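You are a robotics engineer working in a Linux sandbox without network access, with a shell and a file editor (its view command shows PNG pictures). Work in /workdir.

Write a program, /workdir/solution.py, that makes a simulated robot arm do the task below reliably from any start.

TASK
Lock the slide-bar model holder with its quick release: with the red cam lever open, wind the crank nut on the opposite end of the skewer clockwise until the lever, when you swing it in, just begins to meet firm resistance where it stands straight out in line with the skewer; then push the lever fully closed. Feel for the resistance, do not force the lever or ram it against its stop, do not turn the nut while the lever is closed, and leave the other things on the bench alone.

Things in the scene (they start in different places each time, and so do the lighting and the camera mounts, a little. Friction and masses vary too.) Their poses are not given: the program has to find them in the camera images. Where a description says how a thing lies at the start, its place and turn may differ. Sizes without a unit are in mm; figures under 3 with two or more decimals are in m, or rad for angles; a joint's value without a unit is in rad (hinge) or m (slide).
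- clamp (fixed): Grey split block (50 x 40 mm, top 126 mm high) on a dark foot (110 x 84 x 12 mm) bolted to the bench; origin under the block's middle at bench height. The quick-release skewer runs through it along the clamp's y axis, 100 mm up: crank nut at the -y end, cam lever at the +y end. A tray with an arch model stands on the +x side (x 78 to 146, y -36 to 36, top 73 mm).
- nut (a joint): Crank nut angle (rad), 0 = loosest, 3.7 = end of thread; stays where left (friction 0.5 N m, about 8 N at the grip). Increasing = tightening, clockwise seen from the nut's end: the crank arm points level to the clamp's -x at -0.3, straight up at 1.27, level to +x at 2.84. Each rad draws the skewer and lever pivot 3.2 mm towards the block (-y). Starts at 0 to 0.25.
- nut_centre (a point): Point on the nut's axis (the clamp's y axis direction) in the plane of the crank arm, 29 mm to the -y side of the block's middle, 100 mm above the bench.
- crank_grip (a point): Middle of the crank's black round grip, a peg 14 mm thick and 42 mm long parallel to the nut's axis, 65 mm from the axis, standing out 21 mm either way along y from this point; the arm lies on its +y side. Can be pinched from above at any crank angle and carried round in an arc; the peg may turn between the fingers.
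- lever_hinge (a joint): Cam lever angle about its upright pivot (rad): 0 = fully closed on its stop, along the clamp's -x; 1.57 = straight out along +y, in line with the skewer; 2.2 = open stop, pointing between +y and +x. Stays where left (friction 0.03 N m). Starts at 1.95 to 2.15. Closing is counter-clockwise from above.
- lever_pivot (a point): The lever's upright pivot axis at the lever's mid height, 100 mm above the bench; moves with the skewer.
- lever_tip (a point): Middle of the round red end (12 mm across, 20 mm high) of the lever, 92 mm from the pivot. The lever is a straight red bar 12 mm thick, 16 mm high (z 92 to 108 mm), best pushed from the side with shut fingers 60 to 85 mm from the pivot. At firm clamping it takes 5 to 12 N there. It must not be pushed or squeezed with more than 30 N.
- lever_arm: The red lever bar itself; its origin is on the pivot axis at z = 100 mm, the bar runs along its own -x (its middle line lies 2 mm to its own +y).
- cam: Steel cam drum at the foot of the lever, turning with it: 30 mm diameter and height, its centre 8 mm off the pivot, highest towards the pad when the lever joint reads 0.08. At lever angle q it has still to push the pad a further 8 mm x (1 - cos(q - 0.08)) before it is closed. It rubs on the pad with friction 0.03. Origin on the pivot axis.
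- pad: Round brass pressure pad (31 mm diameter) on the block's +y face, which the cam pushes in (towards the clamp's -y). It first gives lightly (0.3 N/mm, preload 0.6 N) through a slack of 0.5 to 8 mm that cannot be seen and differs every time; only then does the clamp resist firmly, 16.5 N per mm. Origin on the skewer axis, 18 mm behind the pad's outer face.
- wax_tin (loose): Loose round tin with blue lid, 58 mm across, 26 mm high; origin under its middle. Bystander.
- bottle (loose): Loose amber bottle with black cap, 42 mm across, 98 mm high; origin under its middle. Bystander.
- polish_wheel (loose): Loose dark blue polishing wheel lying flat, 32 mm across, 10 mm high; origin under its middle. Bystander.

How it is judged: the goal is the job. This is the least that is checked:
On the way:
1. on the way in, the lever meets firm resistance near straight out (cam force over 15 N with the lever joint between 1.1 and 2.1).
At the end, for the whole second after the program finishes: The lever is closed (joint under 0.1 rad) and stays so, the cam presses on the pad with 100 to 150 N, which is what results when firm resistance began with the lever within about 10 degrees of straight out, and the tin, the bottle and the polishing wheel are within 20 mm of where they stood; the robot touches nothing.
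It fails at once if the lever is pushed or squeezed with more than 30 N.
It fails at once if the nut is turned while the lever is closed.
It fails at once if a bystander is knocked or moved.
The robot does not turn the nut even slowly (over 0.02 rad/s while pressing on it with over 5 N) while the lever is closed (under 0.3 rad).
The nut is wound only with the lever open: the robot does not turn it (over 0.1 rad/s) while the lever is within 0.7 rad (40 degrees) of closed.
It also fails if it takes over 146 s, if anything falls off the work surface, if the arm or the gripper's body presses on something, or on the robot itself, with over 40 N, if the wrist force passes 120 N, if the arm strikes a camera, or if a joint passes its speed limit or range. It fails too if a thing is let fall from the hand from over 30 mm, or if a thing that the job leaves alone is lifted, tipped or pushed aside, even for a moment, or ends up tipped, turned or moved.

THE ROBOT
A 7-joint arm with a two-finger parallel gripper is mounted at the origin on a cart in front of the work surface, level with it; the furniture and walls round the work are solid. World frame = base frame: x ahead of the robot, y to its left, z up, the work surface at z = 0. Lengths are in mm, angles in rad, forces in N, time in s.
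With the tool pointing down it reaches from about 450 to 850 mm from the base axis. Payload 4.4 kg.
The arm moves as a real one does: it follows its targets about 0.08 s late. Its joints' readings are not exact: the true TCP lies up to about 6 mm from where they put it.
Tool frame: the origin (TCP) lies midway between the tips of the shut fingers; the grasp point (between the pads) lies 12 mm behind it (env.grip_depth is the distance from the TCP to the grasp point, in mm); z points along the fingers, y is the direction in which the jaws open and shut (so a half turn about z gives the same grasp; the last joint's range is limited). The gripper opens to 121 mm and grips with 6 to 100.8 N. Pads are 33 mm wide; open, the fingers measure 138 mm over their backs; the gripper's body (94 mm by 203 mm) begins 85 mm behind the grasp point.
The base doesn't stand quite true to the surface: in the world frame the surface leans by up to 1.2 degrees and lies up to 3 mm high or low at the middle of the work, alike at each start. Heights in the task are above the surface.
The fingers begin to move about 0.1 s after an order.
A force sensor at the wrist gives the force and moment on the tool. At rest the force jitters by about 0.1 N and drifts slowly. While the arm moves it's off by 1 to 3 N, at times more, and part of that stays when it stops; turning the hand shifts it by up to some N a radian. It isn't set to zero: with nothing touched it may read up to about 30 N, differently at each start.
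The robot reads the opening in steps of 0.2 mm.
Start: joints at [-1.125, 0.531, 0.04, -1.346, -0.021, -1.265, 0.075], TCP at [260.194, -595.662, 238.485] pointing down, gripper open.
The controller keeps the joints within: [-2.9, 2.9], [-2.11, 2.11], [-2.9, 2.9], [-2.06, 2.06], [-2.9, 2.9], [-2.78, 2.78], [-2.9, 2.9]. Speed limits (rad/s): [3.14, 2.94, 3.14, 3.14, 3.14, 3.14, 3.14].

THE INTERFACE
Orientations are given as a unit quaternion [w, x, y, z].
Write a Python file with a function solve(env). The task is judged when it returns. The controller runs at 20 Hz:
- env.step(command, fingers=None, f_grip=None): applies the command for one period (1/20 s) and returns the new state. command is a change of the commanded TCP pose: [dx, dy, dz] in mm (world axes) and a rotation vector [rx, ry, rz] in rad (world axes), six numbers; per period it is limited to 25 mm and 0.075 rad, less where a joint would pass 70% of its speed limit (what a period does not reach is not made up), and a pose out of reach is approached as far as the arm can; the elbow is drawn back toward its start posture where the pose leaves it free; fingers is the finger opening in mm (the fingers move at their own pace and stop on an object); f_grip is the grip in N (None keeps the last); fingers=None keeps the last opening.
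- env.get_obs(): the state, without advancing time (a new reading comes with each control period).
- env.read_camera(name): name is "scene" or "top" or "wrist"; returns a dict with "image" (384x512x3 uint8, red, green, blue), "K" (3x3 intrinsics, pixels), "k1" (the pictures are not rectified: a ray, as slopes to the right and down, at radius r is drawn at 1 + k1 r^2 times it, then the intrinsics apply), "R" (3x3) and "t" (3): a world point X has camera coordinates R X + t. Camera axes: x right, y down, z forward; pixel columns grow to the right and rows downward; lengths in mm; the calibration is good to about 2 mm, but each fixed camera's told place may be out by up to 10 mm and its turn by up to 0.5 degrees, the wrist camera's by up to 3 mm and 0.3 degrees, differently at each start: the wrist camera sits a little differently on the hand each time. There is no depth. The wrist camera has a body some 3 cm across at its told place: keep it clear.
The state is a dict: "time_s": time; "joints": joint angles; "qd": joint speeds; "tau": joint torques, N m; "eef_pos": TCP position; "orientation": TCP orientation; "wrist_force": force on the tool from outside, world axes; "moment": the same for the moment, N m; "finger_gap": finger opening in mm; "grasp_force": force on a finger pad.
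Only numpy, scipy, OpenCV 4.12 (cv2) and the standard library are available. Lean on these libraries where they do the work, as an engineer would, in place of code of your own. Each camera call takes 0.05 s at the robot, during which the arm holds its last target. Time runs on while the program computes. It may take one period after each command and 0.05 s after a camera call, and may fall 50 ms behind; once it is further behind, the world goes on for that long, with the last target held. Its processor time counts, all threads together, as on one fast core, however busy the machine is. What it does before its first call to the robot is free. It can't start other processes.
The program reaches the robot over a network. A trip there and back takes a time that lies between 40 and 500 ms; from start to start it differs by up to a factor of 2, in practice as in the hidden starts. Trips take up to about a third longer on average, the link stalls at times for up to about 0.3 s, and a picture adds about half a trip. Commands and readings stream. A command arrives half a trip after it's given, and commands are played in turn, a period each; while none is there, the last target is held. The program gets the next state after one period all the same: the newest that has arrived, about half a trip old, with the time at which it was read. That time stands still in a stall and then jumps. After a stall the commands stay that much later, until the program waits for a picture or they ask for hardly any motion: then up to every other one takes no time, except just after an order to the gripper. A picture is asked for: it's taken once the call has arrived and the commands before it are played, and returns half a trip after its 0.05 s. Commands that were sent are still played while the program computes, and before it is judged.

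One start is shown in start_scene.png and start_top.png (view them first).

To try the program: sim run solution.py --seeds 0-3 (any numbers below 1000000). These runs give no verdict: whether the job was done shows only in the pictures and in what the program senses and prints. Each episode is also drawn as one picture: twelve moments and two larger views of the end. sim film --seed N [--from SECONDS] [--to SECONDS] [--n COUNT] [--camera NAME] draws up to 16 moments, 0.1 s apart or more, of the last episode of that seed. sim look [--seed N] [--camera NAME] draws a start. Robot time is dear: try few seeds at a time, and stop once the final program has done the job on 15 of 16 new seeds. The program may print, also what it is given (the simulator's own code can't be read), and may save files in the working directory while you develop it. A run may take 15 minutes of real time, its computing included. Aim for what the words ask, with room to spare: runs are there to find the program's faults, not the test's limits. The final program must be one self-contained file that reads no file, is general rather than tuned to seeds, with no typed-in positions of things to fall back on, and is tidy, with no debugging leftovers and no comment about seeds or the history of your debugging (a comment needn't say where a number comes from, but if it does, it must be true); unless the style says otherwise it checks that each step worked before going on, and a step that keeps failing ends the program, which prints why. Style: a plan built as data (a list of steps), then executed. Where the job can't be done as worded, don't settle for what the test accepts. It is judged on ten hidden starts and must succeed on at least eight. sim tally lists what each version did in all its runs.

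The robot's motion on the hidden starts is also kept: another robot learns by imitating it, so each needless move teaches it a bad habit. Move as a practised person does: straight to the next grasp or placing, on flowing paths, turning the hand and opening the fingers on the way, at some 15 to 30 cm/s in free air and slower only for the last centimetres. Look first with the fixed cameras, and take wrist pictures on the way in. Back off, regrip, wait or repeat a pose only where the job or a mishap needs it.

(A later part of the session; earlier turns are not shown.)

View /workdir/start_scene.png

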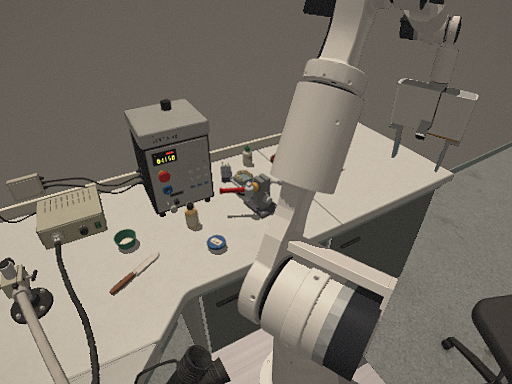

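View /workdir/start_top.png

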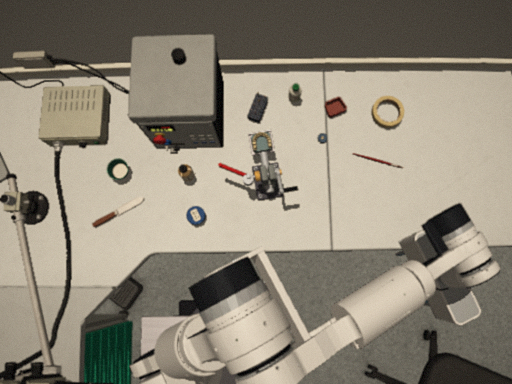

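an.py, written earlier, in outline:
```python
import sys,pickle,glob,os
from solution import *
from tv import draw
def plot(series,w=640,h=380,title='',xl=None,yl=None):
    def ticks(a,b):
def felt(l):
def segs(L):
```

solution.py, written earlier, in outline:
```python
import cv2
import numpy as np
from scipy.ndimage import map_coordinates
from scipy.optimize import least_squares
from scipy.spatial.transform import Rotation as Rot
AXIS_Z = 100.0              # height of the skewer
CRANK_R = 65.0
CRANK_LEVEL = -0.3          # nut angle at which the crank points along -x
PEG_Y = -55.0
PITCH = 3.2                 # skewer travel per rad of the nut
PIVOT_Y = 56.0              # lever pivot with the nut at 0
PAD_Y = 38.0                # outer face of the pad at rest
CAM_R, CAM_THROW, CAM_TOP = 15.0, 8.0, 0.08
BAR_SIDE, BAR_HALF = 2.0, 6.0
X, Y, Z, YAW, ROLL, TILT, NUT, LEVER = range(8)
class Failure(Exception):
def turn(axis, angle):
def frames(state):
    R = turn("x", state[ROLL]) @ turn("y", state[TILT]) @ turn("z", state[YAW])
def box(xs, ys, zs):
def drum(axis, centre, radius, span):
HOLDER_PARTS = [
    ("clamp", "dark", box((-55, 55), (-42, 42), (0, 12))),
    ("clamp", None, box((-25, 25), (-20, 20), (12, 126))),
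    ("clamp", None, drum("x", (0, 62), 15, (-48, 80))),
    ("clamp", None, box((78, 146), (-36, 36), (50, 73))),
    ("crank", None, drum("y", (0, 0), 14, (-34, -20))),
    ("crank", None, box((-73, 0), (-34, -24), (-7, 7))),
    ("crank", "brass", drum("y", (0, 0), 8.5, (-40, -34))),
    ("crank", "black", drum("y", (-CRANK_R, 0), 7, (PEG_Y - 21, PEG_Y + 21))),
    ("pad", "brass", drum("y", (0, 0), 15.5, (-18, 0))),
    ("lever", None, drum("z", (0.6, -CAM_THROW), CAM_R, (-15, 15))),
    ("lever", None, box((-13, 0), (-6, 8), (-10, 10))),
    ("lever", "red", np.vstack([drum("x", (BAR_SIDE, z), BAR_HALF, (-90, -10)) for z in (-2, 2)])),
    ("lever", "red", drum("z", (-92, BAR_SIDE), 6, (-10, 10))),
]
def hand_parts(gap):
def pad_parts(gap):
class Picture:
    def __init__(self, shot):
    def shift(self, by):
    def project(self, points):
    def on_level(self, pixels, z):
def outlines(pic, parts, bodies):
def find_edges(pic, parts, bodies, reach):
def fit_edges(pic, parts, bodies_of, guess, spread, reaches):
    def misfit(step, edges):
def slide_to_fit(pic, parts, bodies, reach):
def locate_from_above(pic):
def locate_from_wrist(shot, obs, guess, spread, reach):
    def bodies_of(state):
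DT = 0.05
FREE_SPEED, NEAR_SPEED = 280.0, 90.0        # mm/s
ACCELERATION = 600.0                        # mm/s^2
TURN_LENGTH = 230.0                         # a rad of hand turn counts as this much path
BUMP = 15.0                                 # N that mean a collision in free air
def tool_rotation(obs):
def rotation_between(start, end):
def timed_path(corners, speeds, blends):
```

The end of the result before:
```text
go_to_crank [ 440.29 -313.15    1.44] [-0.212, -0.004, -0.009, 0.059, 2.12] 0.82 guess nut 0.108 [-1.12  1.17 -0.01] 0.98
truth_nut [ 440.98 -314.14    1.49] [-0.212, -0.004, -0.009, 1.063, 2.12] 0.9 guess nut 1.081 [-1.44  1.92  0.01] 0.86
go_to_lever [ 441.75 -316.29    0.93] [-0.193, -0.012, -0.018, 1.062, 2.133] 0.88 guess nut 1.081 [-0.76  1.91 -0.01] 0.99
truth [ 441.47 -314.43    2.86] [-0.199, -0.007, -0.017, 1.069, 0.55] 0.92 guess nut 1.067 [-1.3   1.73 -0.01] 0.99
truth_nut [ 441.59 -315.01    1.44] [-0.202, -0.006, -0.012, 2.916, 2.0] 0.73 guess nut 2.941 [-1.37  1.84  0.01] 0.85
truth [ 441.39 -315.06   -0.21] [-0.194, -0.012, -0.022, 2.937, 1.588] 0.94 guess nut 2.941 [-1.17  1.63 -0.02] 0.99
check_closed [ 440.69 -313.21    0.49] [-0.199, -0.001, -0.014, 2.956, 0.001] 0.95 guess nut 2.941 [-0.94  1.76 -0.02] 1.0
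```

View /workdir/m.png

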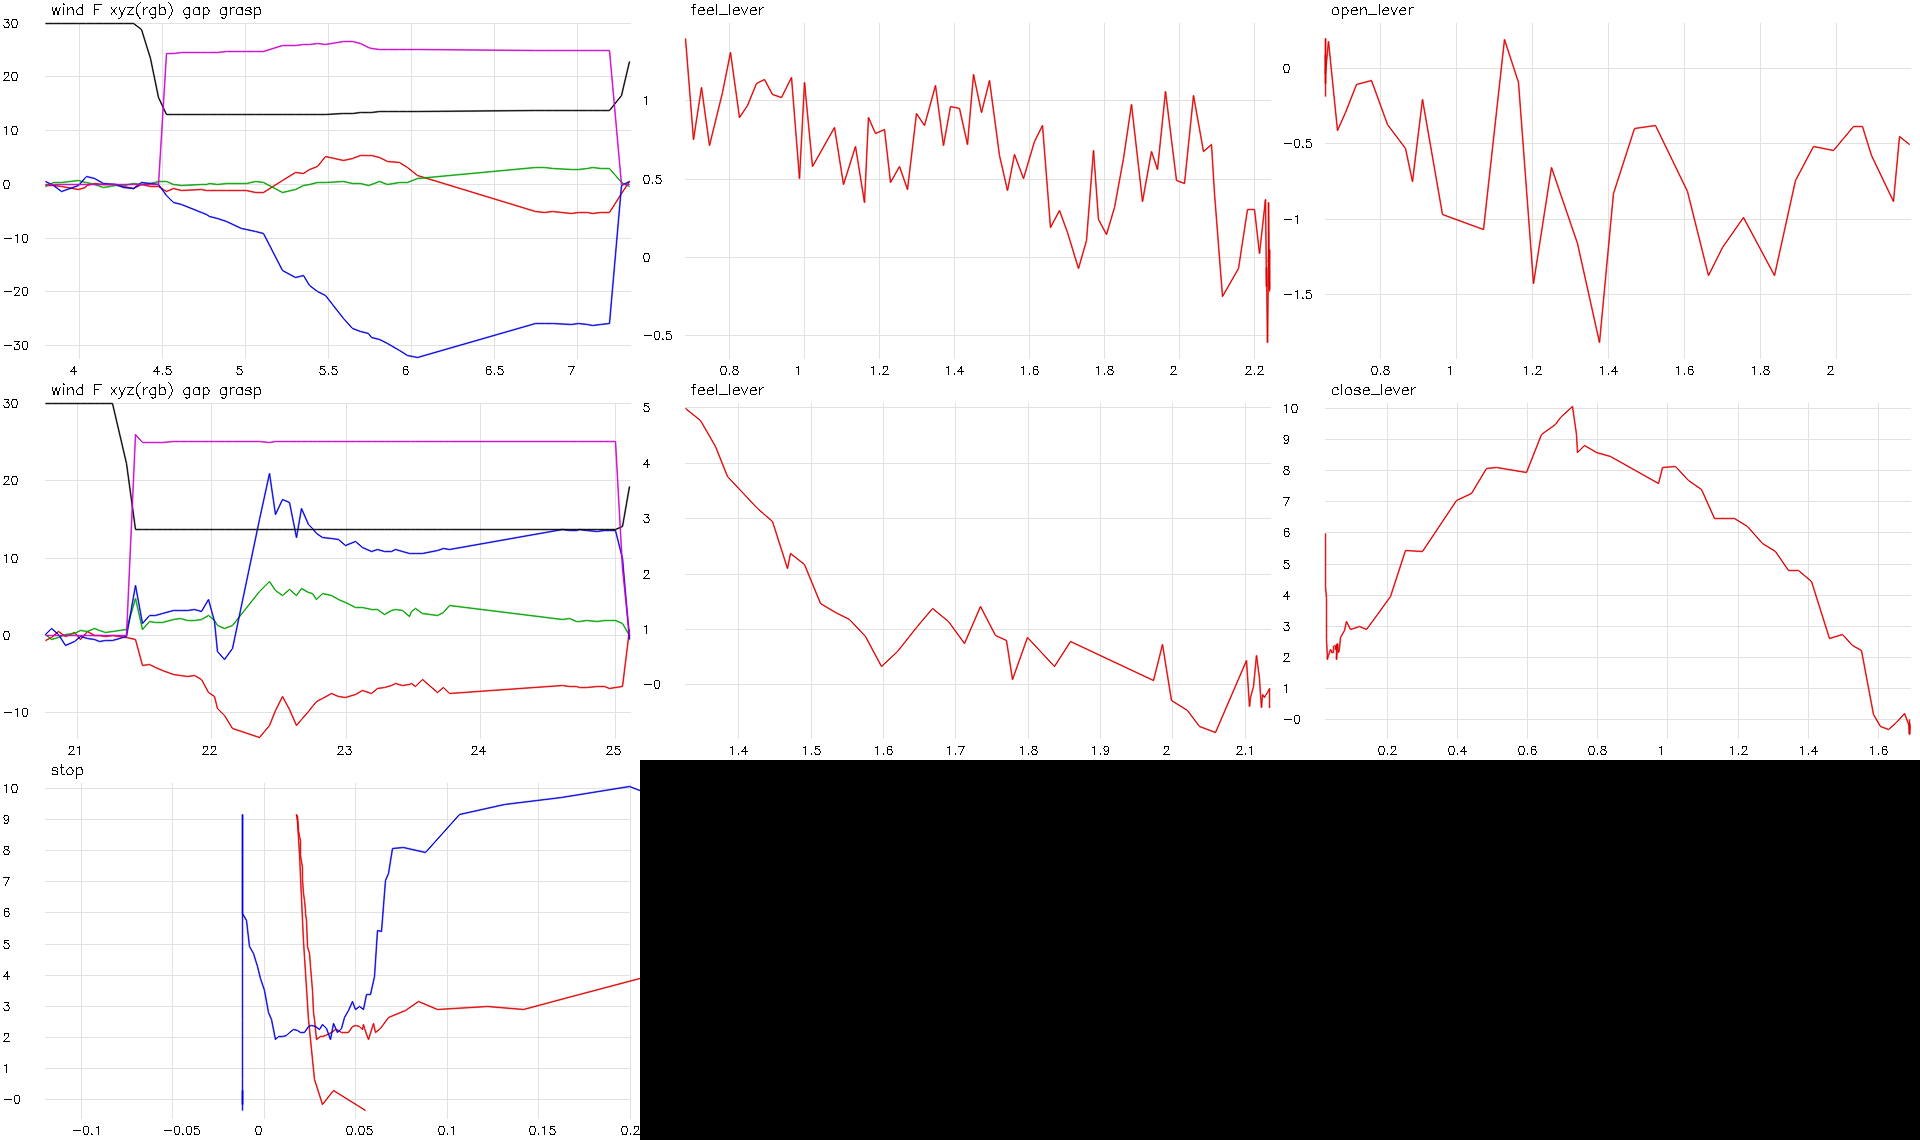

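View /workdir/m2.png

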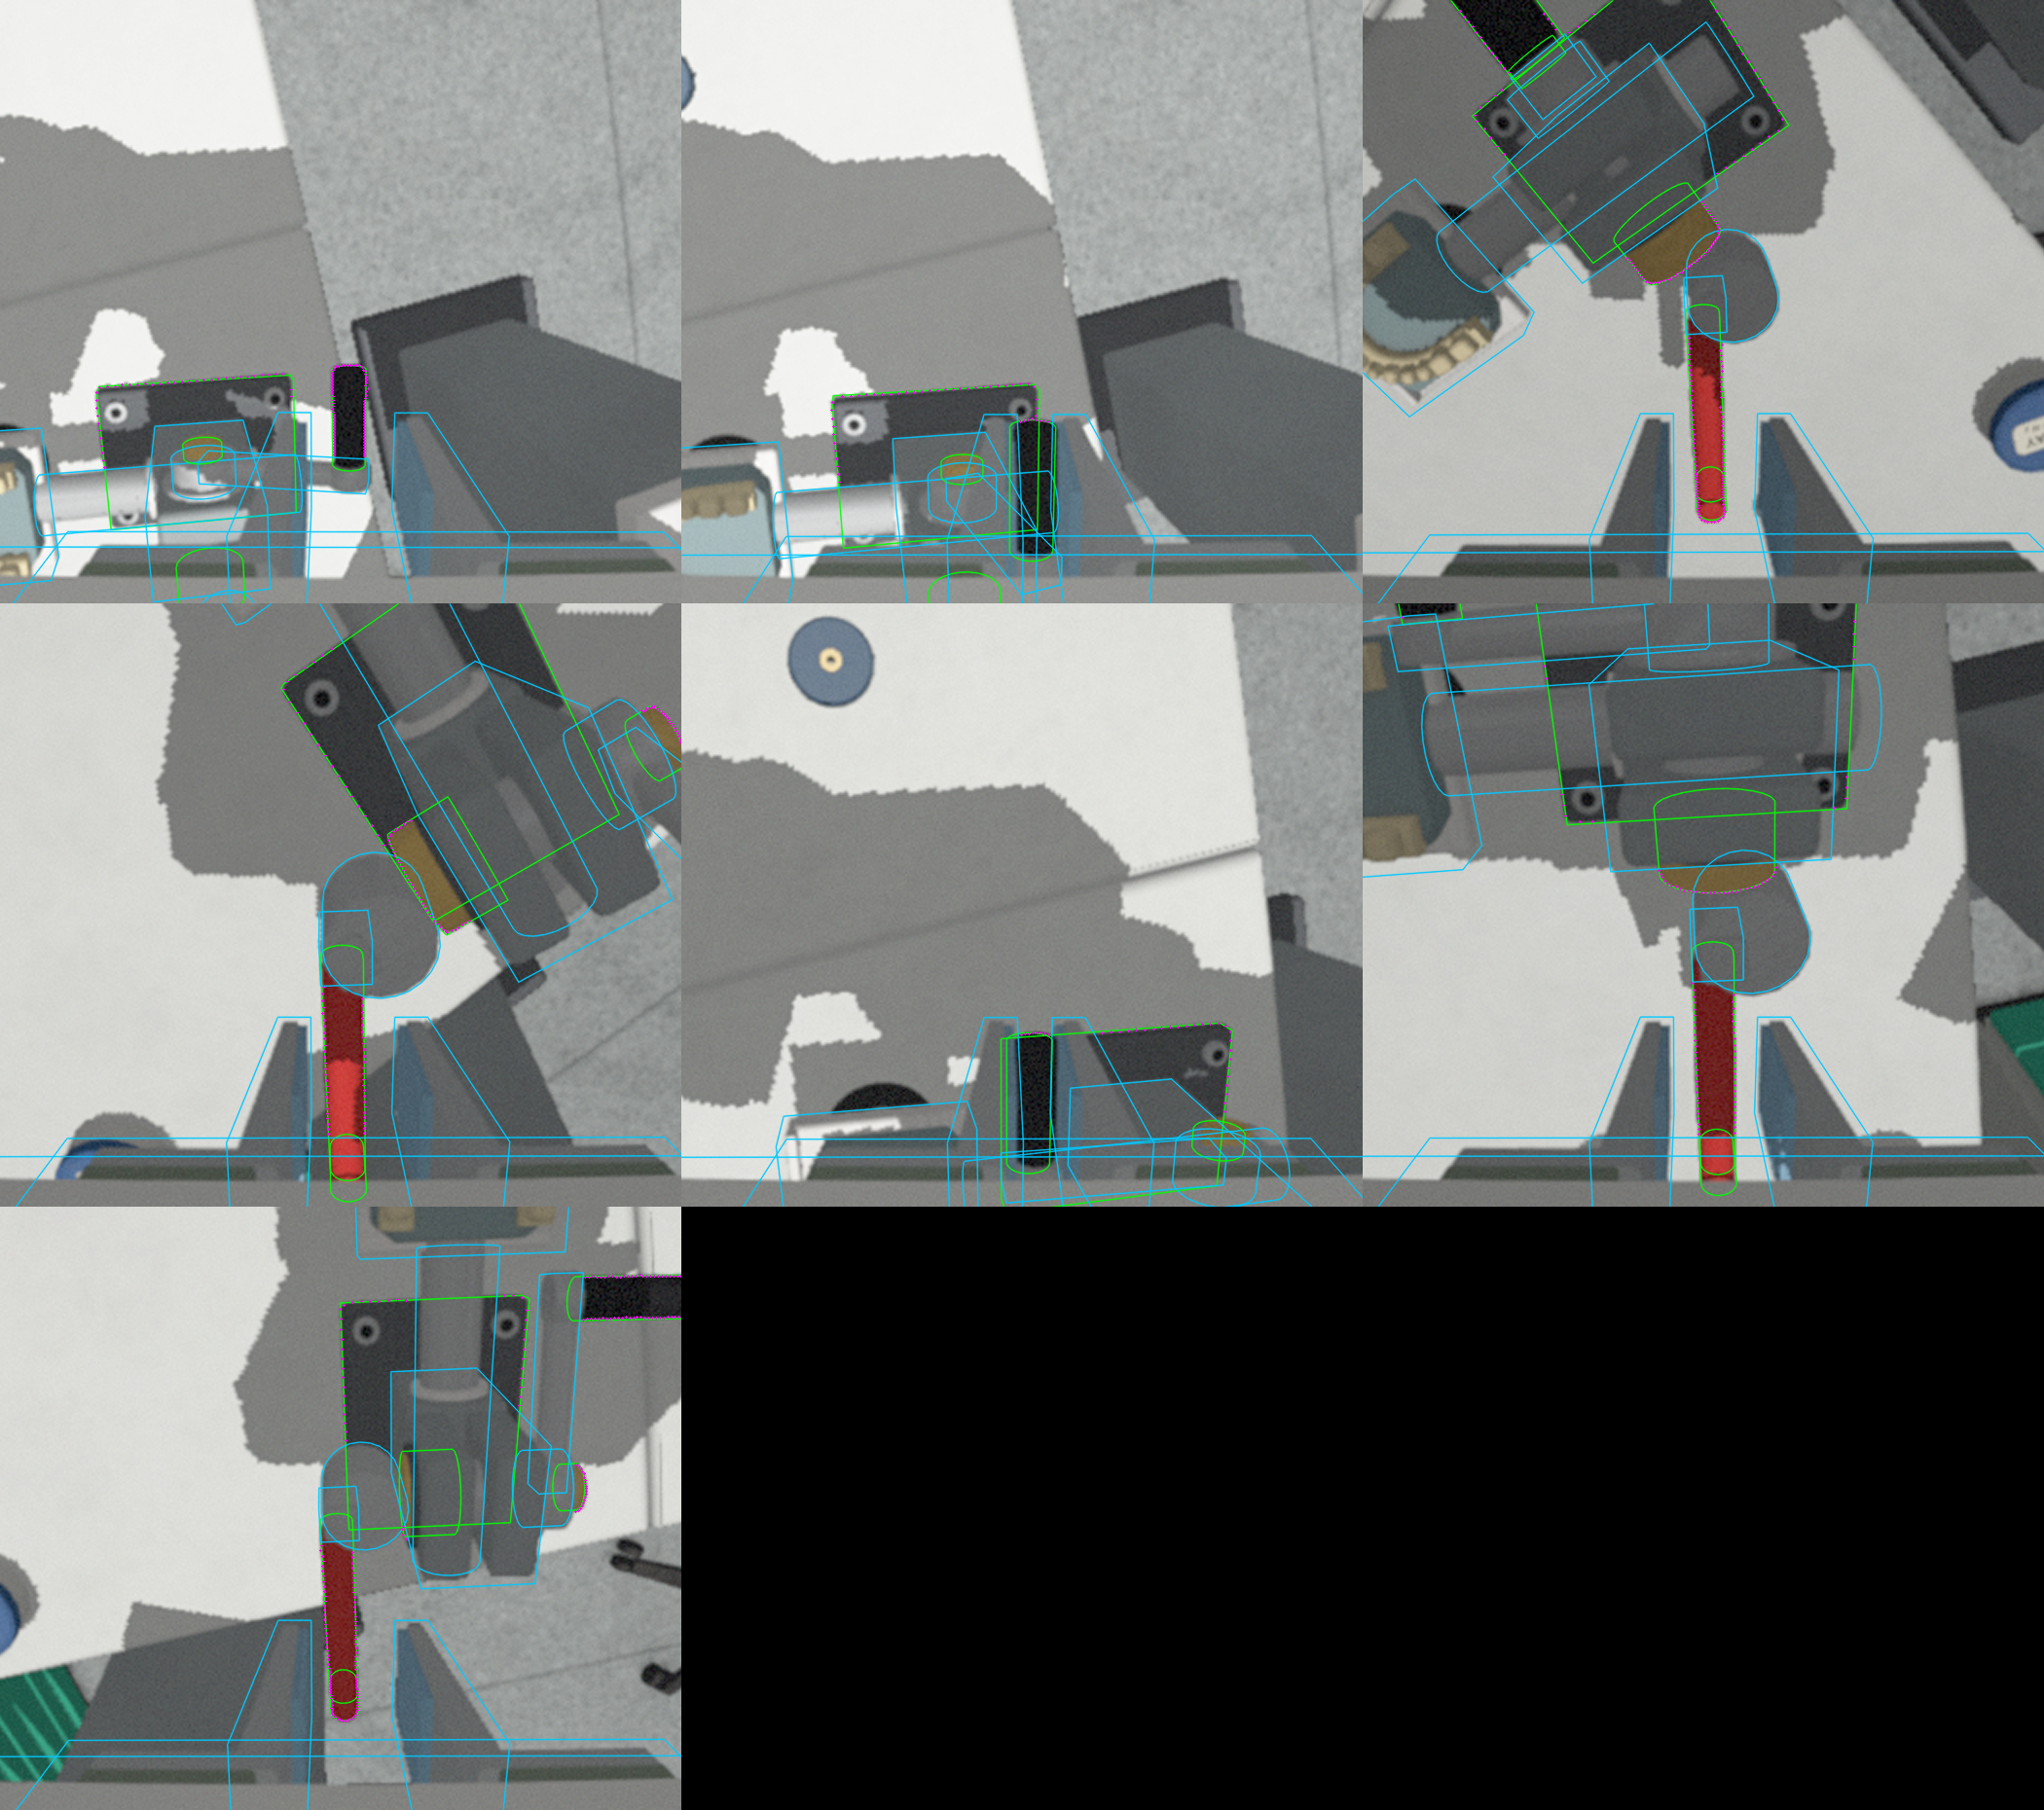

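```bash
cd /workdir; cat > w.py <<'E'
from an import *
L,P=pickle.load(open(sys.argv[1],'rb'));S=segs(L)
for i,(tag,ls) in enumerate(S):
  if tag=='wind_nut':
    ls=S[i-1][1][-8:]+ls+S[i+1][1]+S[i+2][1]+S[i+3][1][:4];C,o=frames(ls[0]['holder'])['clamp'];j=Job.__new__(Job)
    for l in ls:
        R=tool_rotation(l);g=(l['eef_pos']-R[:,2]*PEG_DEPTH-o)@C-(0,0,100)
        print('%.2f'%l['time_s'],l['tag'][:5],'n %.3f r %.2f y %.2f'%(np.arctan2(g[2],-g[0])%(2*np.pi)-.3,np.hypot(g[0],g[2]),g[1]),(l['wrist_force']-l['zero'])@C,l['moment']@C,'%.1f %.1f'%(l['finger_gap'],l['grasp_force']))
    break
E
python3 w.py d/run_2261047.pkl
cat > clr.py <<'E'
from solution import *
import itertools,re,sys
def boxd(P,R,o,lo,hi):
    q=(P-o)@R; return np.linalg.norm(np.maximum(np.maximum(lo-q,q-hi),0),axis=1).min()
def pose(st,q,lean,roll,depth):
    s=st.copy();s[LEVER]=q;lever,pivot=frames(s)['lever'];level=lever@turn('z',SKEW)
    u=np.clip((1.1-q)/.7,0,1);R=level@turn('x',-roll*u*u*(3-2*u))@turn('y',lean)@DOWN
    return pivot+lever@(-PUSH_R,8,-depth)+level@(16,-15,0),R
lo,hi=np.array([-47,-101.5,-210]),np.array([47,101.5,-97])
F=np.array([(682,-88+y,z) for y in range(0,200,10) for z in range(150,290,10)]+[(682+x,-88,z) for x in range(0,200,10) for z in range(150,290,10)],float)
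for lean,roll,depth in [(.26,0,13),(.26,.15,10),(.2,.15,10),(.2,.12,9),(.15,0,9),(.15,.12,10),(.2,.2,10)]:
    m=(1e9,)
    for n in np.arange(.7,3.4,.1):
        st=np.zeros(8);st[NUT]=n;Rc,oc=frames(st)['crank'];Pk=np.vstack([drum('y',(-65,0),8,np.arange(-76,-23,4))])@Rc.T+oc
        for q in np.arange(-.05,2.3,.05):
            p,R=pose(st,q,lean,roll,depth);m=min(m,(round(boxd(Pk,R,p,lo,hi),1),round(n,2),round(q,2)))
    f=[]
    for x,y,yaw in [(587,-206,.177),(584,-225,.28),(548,-216,.19),(511,-158,-.07),(581,-264,.24),(509,-202,-.16),(583,-262,.49),(590,-200,.05)]:
        st=np.array([x,y,0,yaw,0,0,1,0.]);f.append(round(min(boxd(F,*pose(st,q,lean,roll,depth)[::-1],lo,hi) for q in np.arange(0,2.3,.05))))
    print(lean,roll,depth,'crank',[float(a) for a in m],'furnace',f)
E
python3 clr.py; python3 -c "
import pickle,numpy as np
np.set_printoptions(precision=2,suppress=True)
L,P=pickle.load(open('d/run_2261047.pkl','rb'))
for l in L[::20]: print(l['tag'],l['joints'],round(np.hypot(*l['eef_pos'][:2])),round(l['eef_pos'][2]))"
```

```text
4.14 pinch n 0.207 r 67.07 y -58.53 [-0.04 -0.64  0.13] [ 0.22 -0.37 -0.  ] 29.9 0.0
4.22 pinch n 0.115 r 65.94 y -58.35 [-0.07 -0.15  0.  ] [ 0.21 -0.36  0.  ] 29.9 0.0
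4.27 pinch n 0.071 r 65.67 y -58.14 [-0.37 -0.11 -0.64] [ 0.24 -0.35  0.01] 29.9 0.0
4.33 pinch n 0.049 r 65.50 y -57.97 [-0.71  0.16 -0.76] [ 0.2  -0.34  0.01] 29.9 0.0
4.38 pinch n 0.048 r 65.25 y -57.91 [-0.1   0.01  0.39] [ 0.19 -0.38  0.02] 28.8 0.0
4.42 pinch n 0.048 r 65.13 y -57.83 [-0.42  0.14  0.15] [ 0.21 -0.36  0.02] 23.4 0.0
4.47 pinch n 0.050 r 65.03 y -57.77 [-0.31  0.49 -0.09] [ 0.23 -0.35  0.01] 16.1 0.0
4.53 pinch n 0.052 r 65.00 y -57.77 [-1.38  0.6  -2.14] [ 0.4  -0.2   0.37] 13.1 24.3
4.53 wind_ n 0.052 r 65.00 y -57.77 [-1.38  0.6  -2.14] [ 0.4  -0.2   0.37] 13.1 24.3
4.57 wind_ n 0.052 r 65.02 y -57.76 [-0.78 -0.05 -3.29] [ 0.28 -0.39  0.4 ] 13.1 24.4
4.62 wind_ n 0.052 r 65.03 y -57.76 [-1.15 -0.21 -3.77] [ 0.29 -0.37  0.41] 13.1 24.5
4.73 wind_ n 0.052 r 65.03 y -57.75 [-1.   -0.02 -5.15] [ 0.29 -0.43  0.41] 13.1 24.5
4.77 wind_ n 0.052 r 65.03 y -57.76 [-1.19  0.   -5.66] [ 0.3  -0.46  0.39] 13.1 24.6
4.78 wind_ n 0.052 r 65.02 y -57.75 [-1.17  0.11 -5.93] [ 0.3  -0.45  0.4 ] 13.1 24.6
4.83 wind_ n 0.052 r 65.02 y -57.74 [-1.15  0.08 -6.34] [ 0.29 -0.5   0.4 ] 13.1 24.6
4.88 wind_ n 0.053 r 65.02 y -57.75 [-1.18  0.21 -6.97] [ 0.3  -0.51  0.4 ] 13.1 24.6
4.97 wind_ n 0.053 r 65.03 y -57.73 [-1.09  0.19 -8.2 ] [ 0.32 -0.58  0.4 ] 13.1 24.7
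5.01 wind_ n 0.053 r 65.04 y -57.75 [-1.07  0.26 -8.39] [ 0.33 -0.61  0.4 ] 13.1 24.7
5.01 wind_ n 0.053 r 65.04 y -57.75 [-1.07  0.26 -8.39] [ 0.33 -0.61  0.4 ] 13.1 24.7
5.06 wind_ n 0.054 r 65.01 y -57.76 [-1.47  0.53 -8.73] [ 0.4  -0.51  0.38] 13.1 24.7
5.11 wind_ n 0.056 r 65.01 y -57.76 [-1.52  0.3  -9.14] [ 0.43 -0.53  0.38] 13.1 24.7
5.22 wind_ n 0.090 r 64.95 y -57.68 [  0.75  -1.47 -16.06] [ 0.19 -1.    0.44] 13.1 25.9
5.30 wind_ n 0.140 r 64.62 y -57.67 [  2.24  -0.95 -17.24] [ 0.29 -1.32  0.44] 13.1 25.9
5.35 wind_ n 0.186 r 64.41 y -57.66 [  2.11  -0.18 -16.94] [ 0.42 -1.42  0.42] 13.1 26.0
5.38 wind_ n 0.220 r 64.31 y -57.63 [  2.84   0.04 -18.71] [ 0.46 -1.69  0.4 ] 13.1 26.0
5.38 wind_ n 0.220 r 64.31 y -57.63 [  2.84   0.04 -18.71] [ 0.46 -1.69  0.4 ] 13.1 26.0
5.43 wind_ n 0.274 r 64.10 y -57.64 [  3.42   0.35 -19.92] [ 0.61 -1.81  0.37] 13.1 26.2
5.48 wind_ n 0.329 r 63.76 y -57.61 [  5.26   0.45 -20.62] [ 0.67 -2.17  0.37] 13.1 26.0
5.59 wind_ n 0.441 r 63.64 y -57.55 [  4.53   0.49 -24.99] [ 0.53 -2.42  0.33] 13.3 26.6
5.64 wind_ n 0.489 r 63.65 y -57.54 [  4.75   0.13 -26.84] [ 0.46 -2.53  0.33] 13.3 26.6
5.69 wind_ n 0.541 r 63.70 y -57.52 [  5.35   0.17 -27.35] [ 0.39 -2.63  0.31] 13.5 26.3
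5.74 wind_ n 0.594 r 63.78 y -57.49 [  5.36  -0.11 -27.76] [ 0.36 -2.6   0.35] 13.5 25.6
5.76 wind_ n 0.611 r 63.81 y -57.48 [  5.31  -0.02 -28.55] [ 0.34 -2.71  0.34] 13.5 25.3
5.81 wind_ n 0.663 r 63.90 y -57.45 [  5.     0.46 -28.88] [ 0.32 -2.67  0.33] 13.7 25.0
5.86 wind_ n 0.711 r 64.03 y -57.43 [  4.35   0.03 -29.55] [ 0.3  -2.59  0.37] 13.7 25.0
5.92 wind_ n 0.772 r 64.20 y -57.38 [  4.11   0.4  -30.94] [ 0.34 -2.61  0.4 ] 13.7 25.0
5.97 truth n 0.816 r 64.35 y -57.38 [  3.09   0.45 -31.76] [ 0.43 -2.5   0.39] 13.7 25.0
6.03 truth n 0.866 r 64.51 y -57.37 [  1.7    1.1  -32.18] [ 0.52 -2.22  0.4 ] 13.7 25.0
6.75 relea n 1.054 r 65.17 y -57.34 [ -5.12   3.16 -25.77] [ 1.03 -0.4   0.27] 13.8 25.0
6.80 relea n 1.054 r 65.18 y -57.34 [ -5.25   3.07 -25.82] [ 1.02 -0.42  0.27] 13.8 25.0
6.85 relea n 1.054 r 65.17 y -57.34 [ -5.09   2.98 -25.91] [ 1.02 -0.41  0.29] 13.8 25.0
6.97 relea n 1.054 r 65.19 y -57.35 [ -5.44   2.86 -26.08] [ 1.03 -0.4   0.26] 13.8 25.0
7.01 relea n 1.054 r 65.17 y -57.35 [ -5.18   2.87 -25.92] [ 1.03 -0.41  0.26] 13.8 25.0
7.06 relea n 1.054 r 65.19 y -57.35 [ -5.19   3.05 -26.1 ] [ 1.02 -0.4   0.27] 13.8 25.0
7.09 relea n 1.054 r 65.19 y -57.35 [ -5.42   3.07 -26.15] [ 1.02 -0.42  0.28] 13.8 25.0
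7.14 relea n 1.054 r 65.18 y -57.35 [ -5.16   2.94 -25.99] [ 1.01 -0.41  0.26] 13.8 25.0
7.19 relea n 1.054 r 65.19 y -57.34 [ -5.17   2.97 -25.93] [ 1.01 -0.39  0.26] 13.8 25.0
7.27 relea n 1.068 r 65.86 y -58.38 [-1.73  0.34 -0.14] [ 0.21 -0.26  0.02] 16.5 0.0
7.32 relea n 1.093 r 67.02 y -59.72 [ 0.46 -0.46  0.54] [ 0.16 -0.4   0.03] 22.8 0.0
7.36 go_to n 1.102 r 67.57 y -60.04 [ 0.11 -0.1   0.7 ] [ 0.2  -0.37  0.02] 26.9 0.0
7.41 go_to n 1.104 r 67.74 y -60.15 [-0.67  0.03  0.53] [ 0.23 -0.33  0.02] 29.0 0.0
7.46 go_to n 1.107 r 67.58 y -60.15 [-0.39  0.03  0.31] [ 0.21 -0.36  0.01] 29.5 0.0
7.50 go_to n 1.106 r 67.32 y -59.88 [-0.12 -0.    0.31] [ 0.23 -0.37  0.03] 29.9 0.0
0.26 0 13 crank [0.0, 1.0, 0.3] furnace [0, 14, 35, 40, 40, 47, 49, 0]
0.26 0.15 10 crank [10.7, 1.3, 0.2] furnace [0, 14, 35, 40, 41, 48, 49, 0]
0.2 0.15 10 crank [14.8, 1.3, 0.1] furnace [0, 10, 31, 36, 37, 44, 45, 0]
0.2 0.12 9 crank [13.2, 1.3, 0.1] furnace [0, 10, 31, 36, 37, 44, 45, 0]
0.15 0 9 crank [6.9, 1.3, 0.05] furnace [0, 7, 27, 33, 33, 40, 42, 0]
0.15 0.12 10 crank [15.4, 1.3, 0.05] furnace [0, 7, 27, 32, 33, 40, 42, 0]
0.2 0.2 10 crank [19.1, 1.3, 0.1] furnace [0, 10, 31, 36, 37, 44, 45, 0]
go_to_crank [-1.12  0.53  0.04 -1.35 -0.02 -1.26  0.08] 650 238
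go_to_crank [-0.99  0.5  -0.01 -1.45 -0.04 -1.22  0.33] 612 225
go_to_crank [-0.56  0.5  -0.1  -1.61 -0.04 -1.21  1.16] 522 178
pinch_peg [-0.57  0.55 -0.1  -1.73 -0.04 -1.03  1.14] 509 107
wind_nut [-0.58  0.55 -0.09 -1.72 -0.04 -1.05  1.15] 512 114
release_peg [-0.57  0.56 -0.05 -1.58 -0.05 -1.18  1.19] 549 148
go_to_lever [-0.58  0.55 -0.04 -1.56 -0.06 -1.21  1.19] 552 161
go_to_lever [-0.54  0.36 -0.07 -1.74  0.3  -1.02  1.56] 530 194
feel_lever [-0.52  0.44 -0.03 -1.86  0.38 -0.8   1.56] 536 116
feel_lever [-0.56  0.48  0.03 -1.88  0.35 -0.79  1.37] 527 88
feel_lever [-0.61  0.49  0.12 -1.86  0.24 -0.89  1.02] 499 88
feel_lever [-0.62  0.5   0.16 -1.85  0.14 -0.97  0.72] 478 88
truth [-0.6   0.51  0.17 -1.84  0.01 -1.02  0.34] 463 88
open_lever [-0.54  0.52  0.09 -1.83  0.04 -1.03  0.3 ] 463 87
open_lever [-0.51  0.53 -0.01 -1.81  0.24 -0.98  0.67] 481 88
open_lever [-0.4   0.52 -0.18 -1.84  0.5  -0.79  1.4 ] 537 88
return_to_crank [-0.43  0.44 -0.18 -1.81  0.44 -0.9   1.46] 532 142
return_to_crank [-0.54  0.51 -0.11 -1.53  0.05 -1.25  1.23] 550 195
wind_nut [-0.56  0.57 -0.08 -1.57 -0.04 -1.17  1.16] 551 148
wind_nut [-0.56  0.6  -0.05 -1.51 -0.05 -1.21  1.19] 573 150
wind_nut [-0.56  0.69 -0.02 -1.42 -0.06 -1.2   1.23] 613 116
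go_to_lever [-0.56  0.74 -0.   -1.43 -0.07 -1.14  1.24] 623 79
go_to_lever [-0.57  0.69  0.01 -1.34 -0.07 -1.29  1.25] 631 146
go_to_lever [-0.56  0.41 -0.02 -1.82  0.34 -0.9   1.46] 530 147
feel_lever [-0.56  0.49  0.03 -1.87  0.35 -0.8   1.35] 527 88
feel_lever [-0.62  0.49  0.11 -1.85  0.24 -0.9   1.02] 501 88
truth [-0.63  0.5   0.15 -1.84  0.13 -0.98  0.69] 480 88
truth [-0.59  0.51  0.1  -1.83  0.17 -0.98  0.71] 482 88
close_lever [-0.54  0.51 -0.   -1.84  0.33 -0.89  1.06] 508 88
close_lever [-0.59  0.51  0.11 -1.83  0.13 -1.    0.58] 476 88
close_lever [-0.59  0.52  0.17 -1.84 -0.07 -1.04  0.11] 463 87
close_lever [-0.54  0.52  0.13 -1.85 -0.15 -1.02 -0.15] 468 88
withdraw [-0.5   0.53  0.07 -1.84 -0.13 -1.02 -0.21] 469 87
check_closed [-0.46  0.53  0.01 -1.8  -0.07 -1.05 -0.17] 469 97
```

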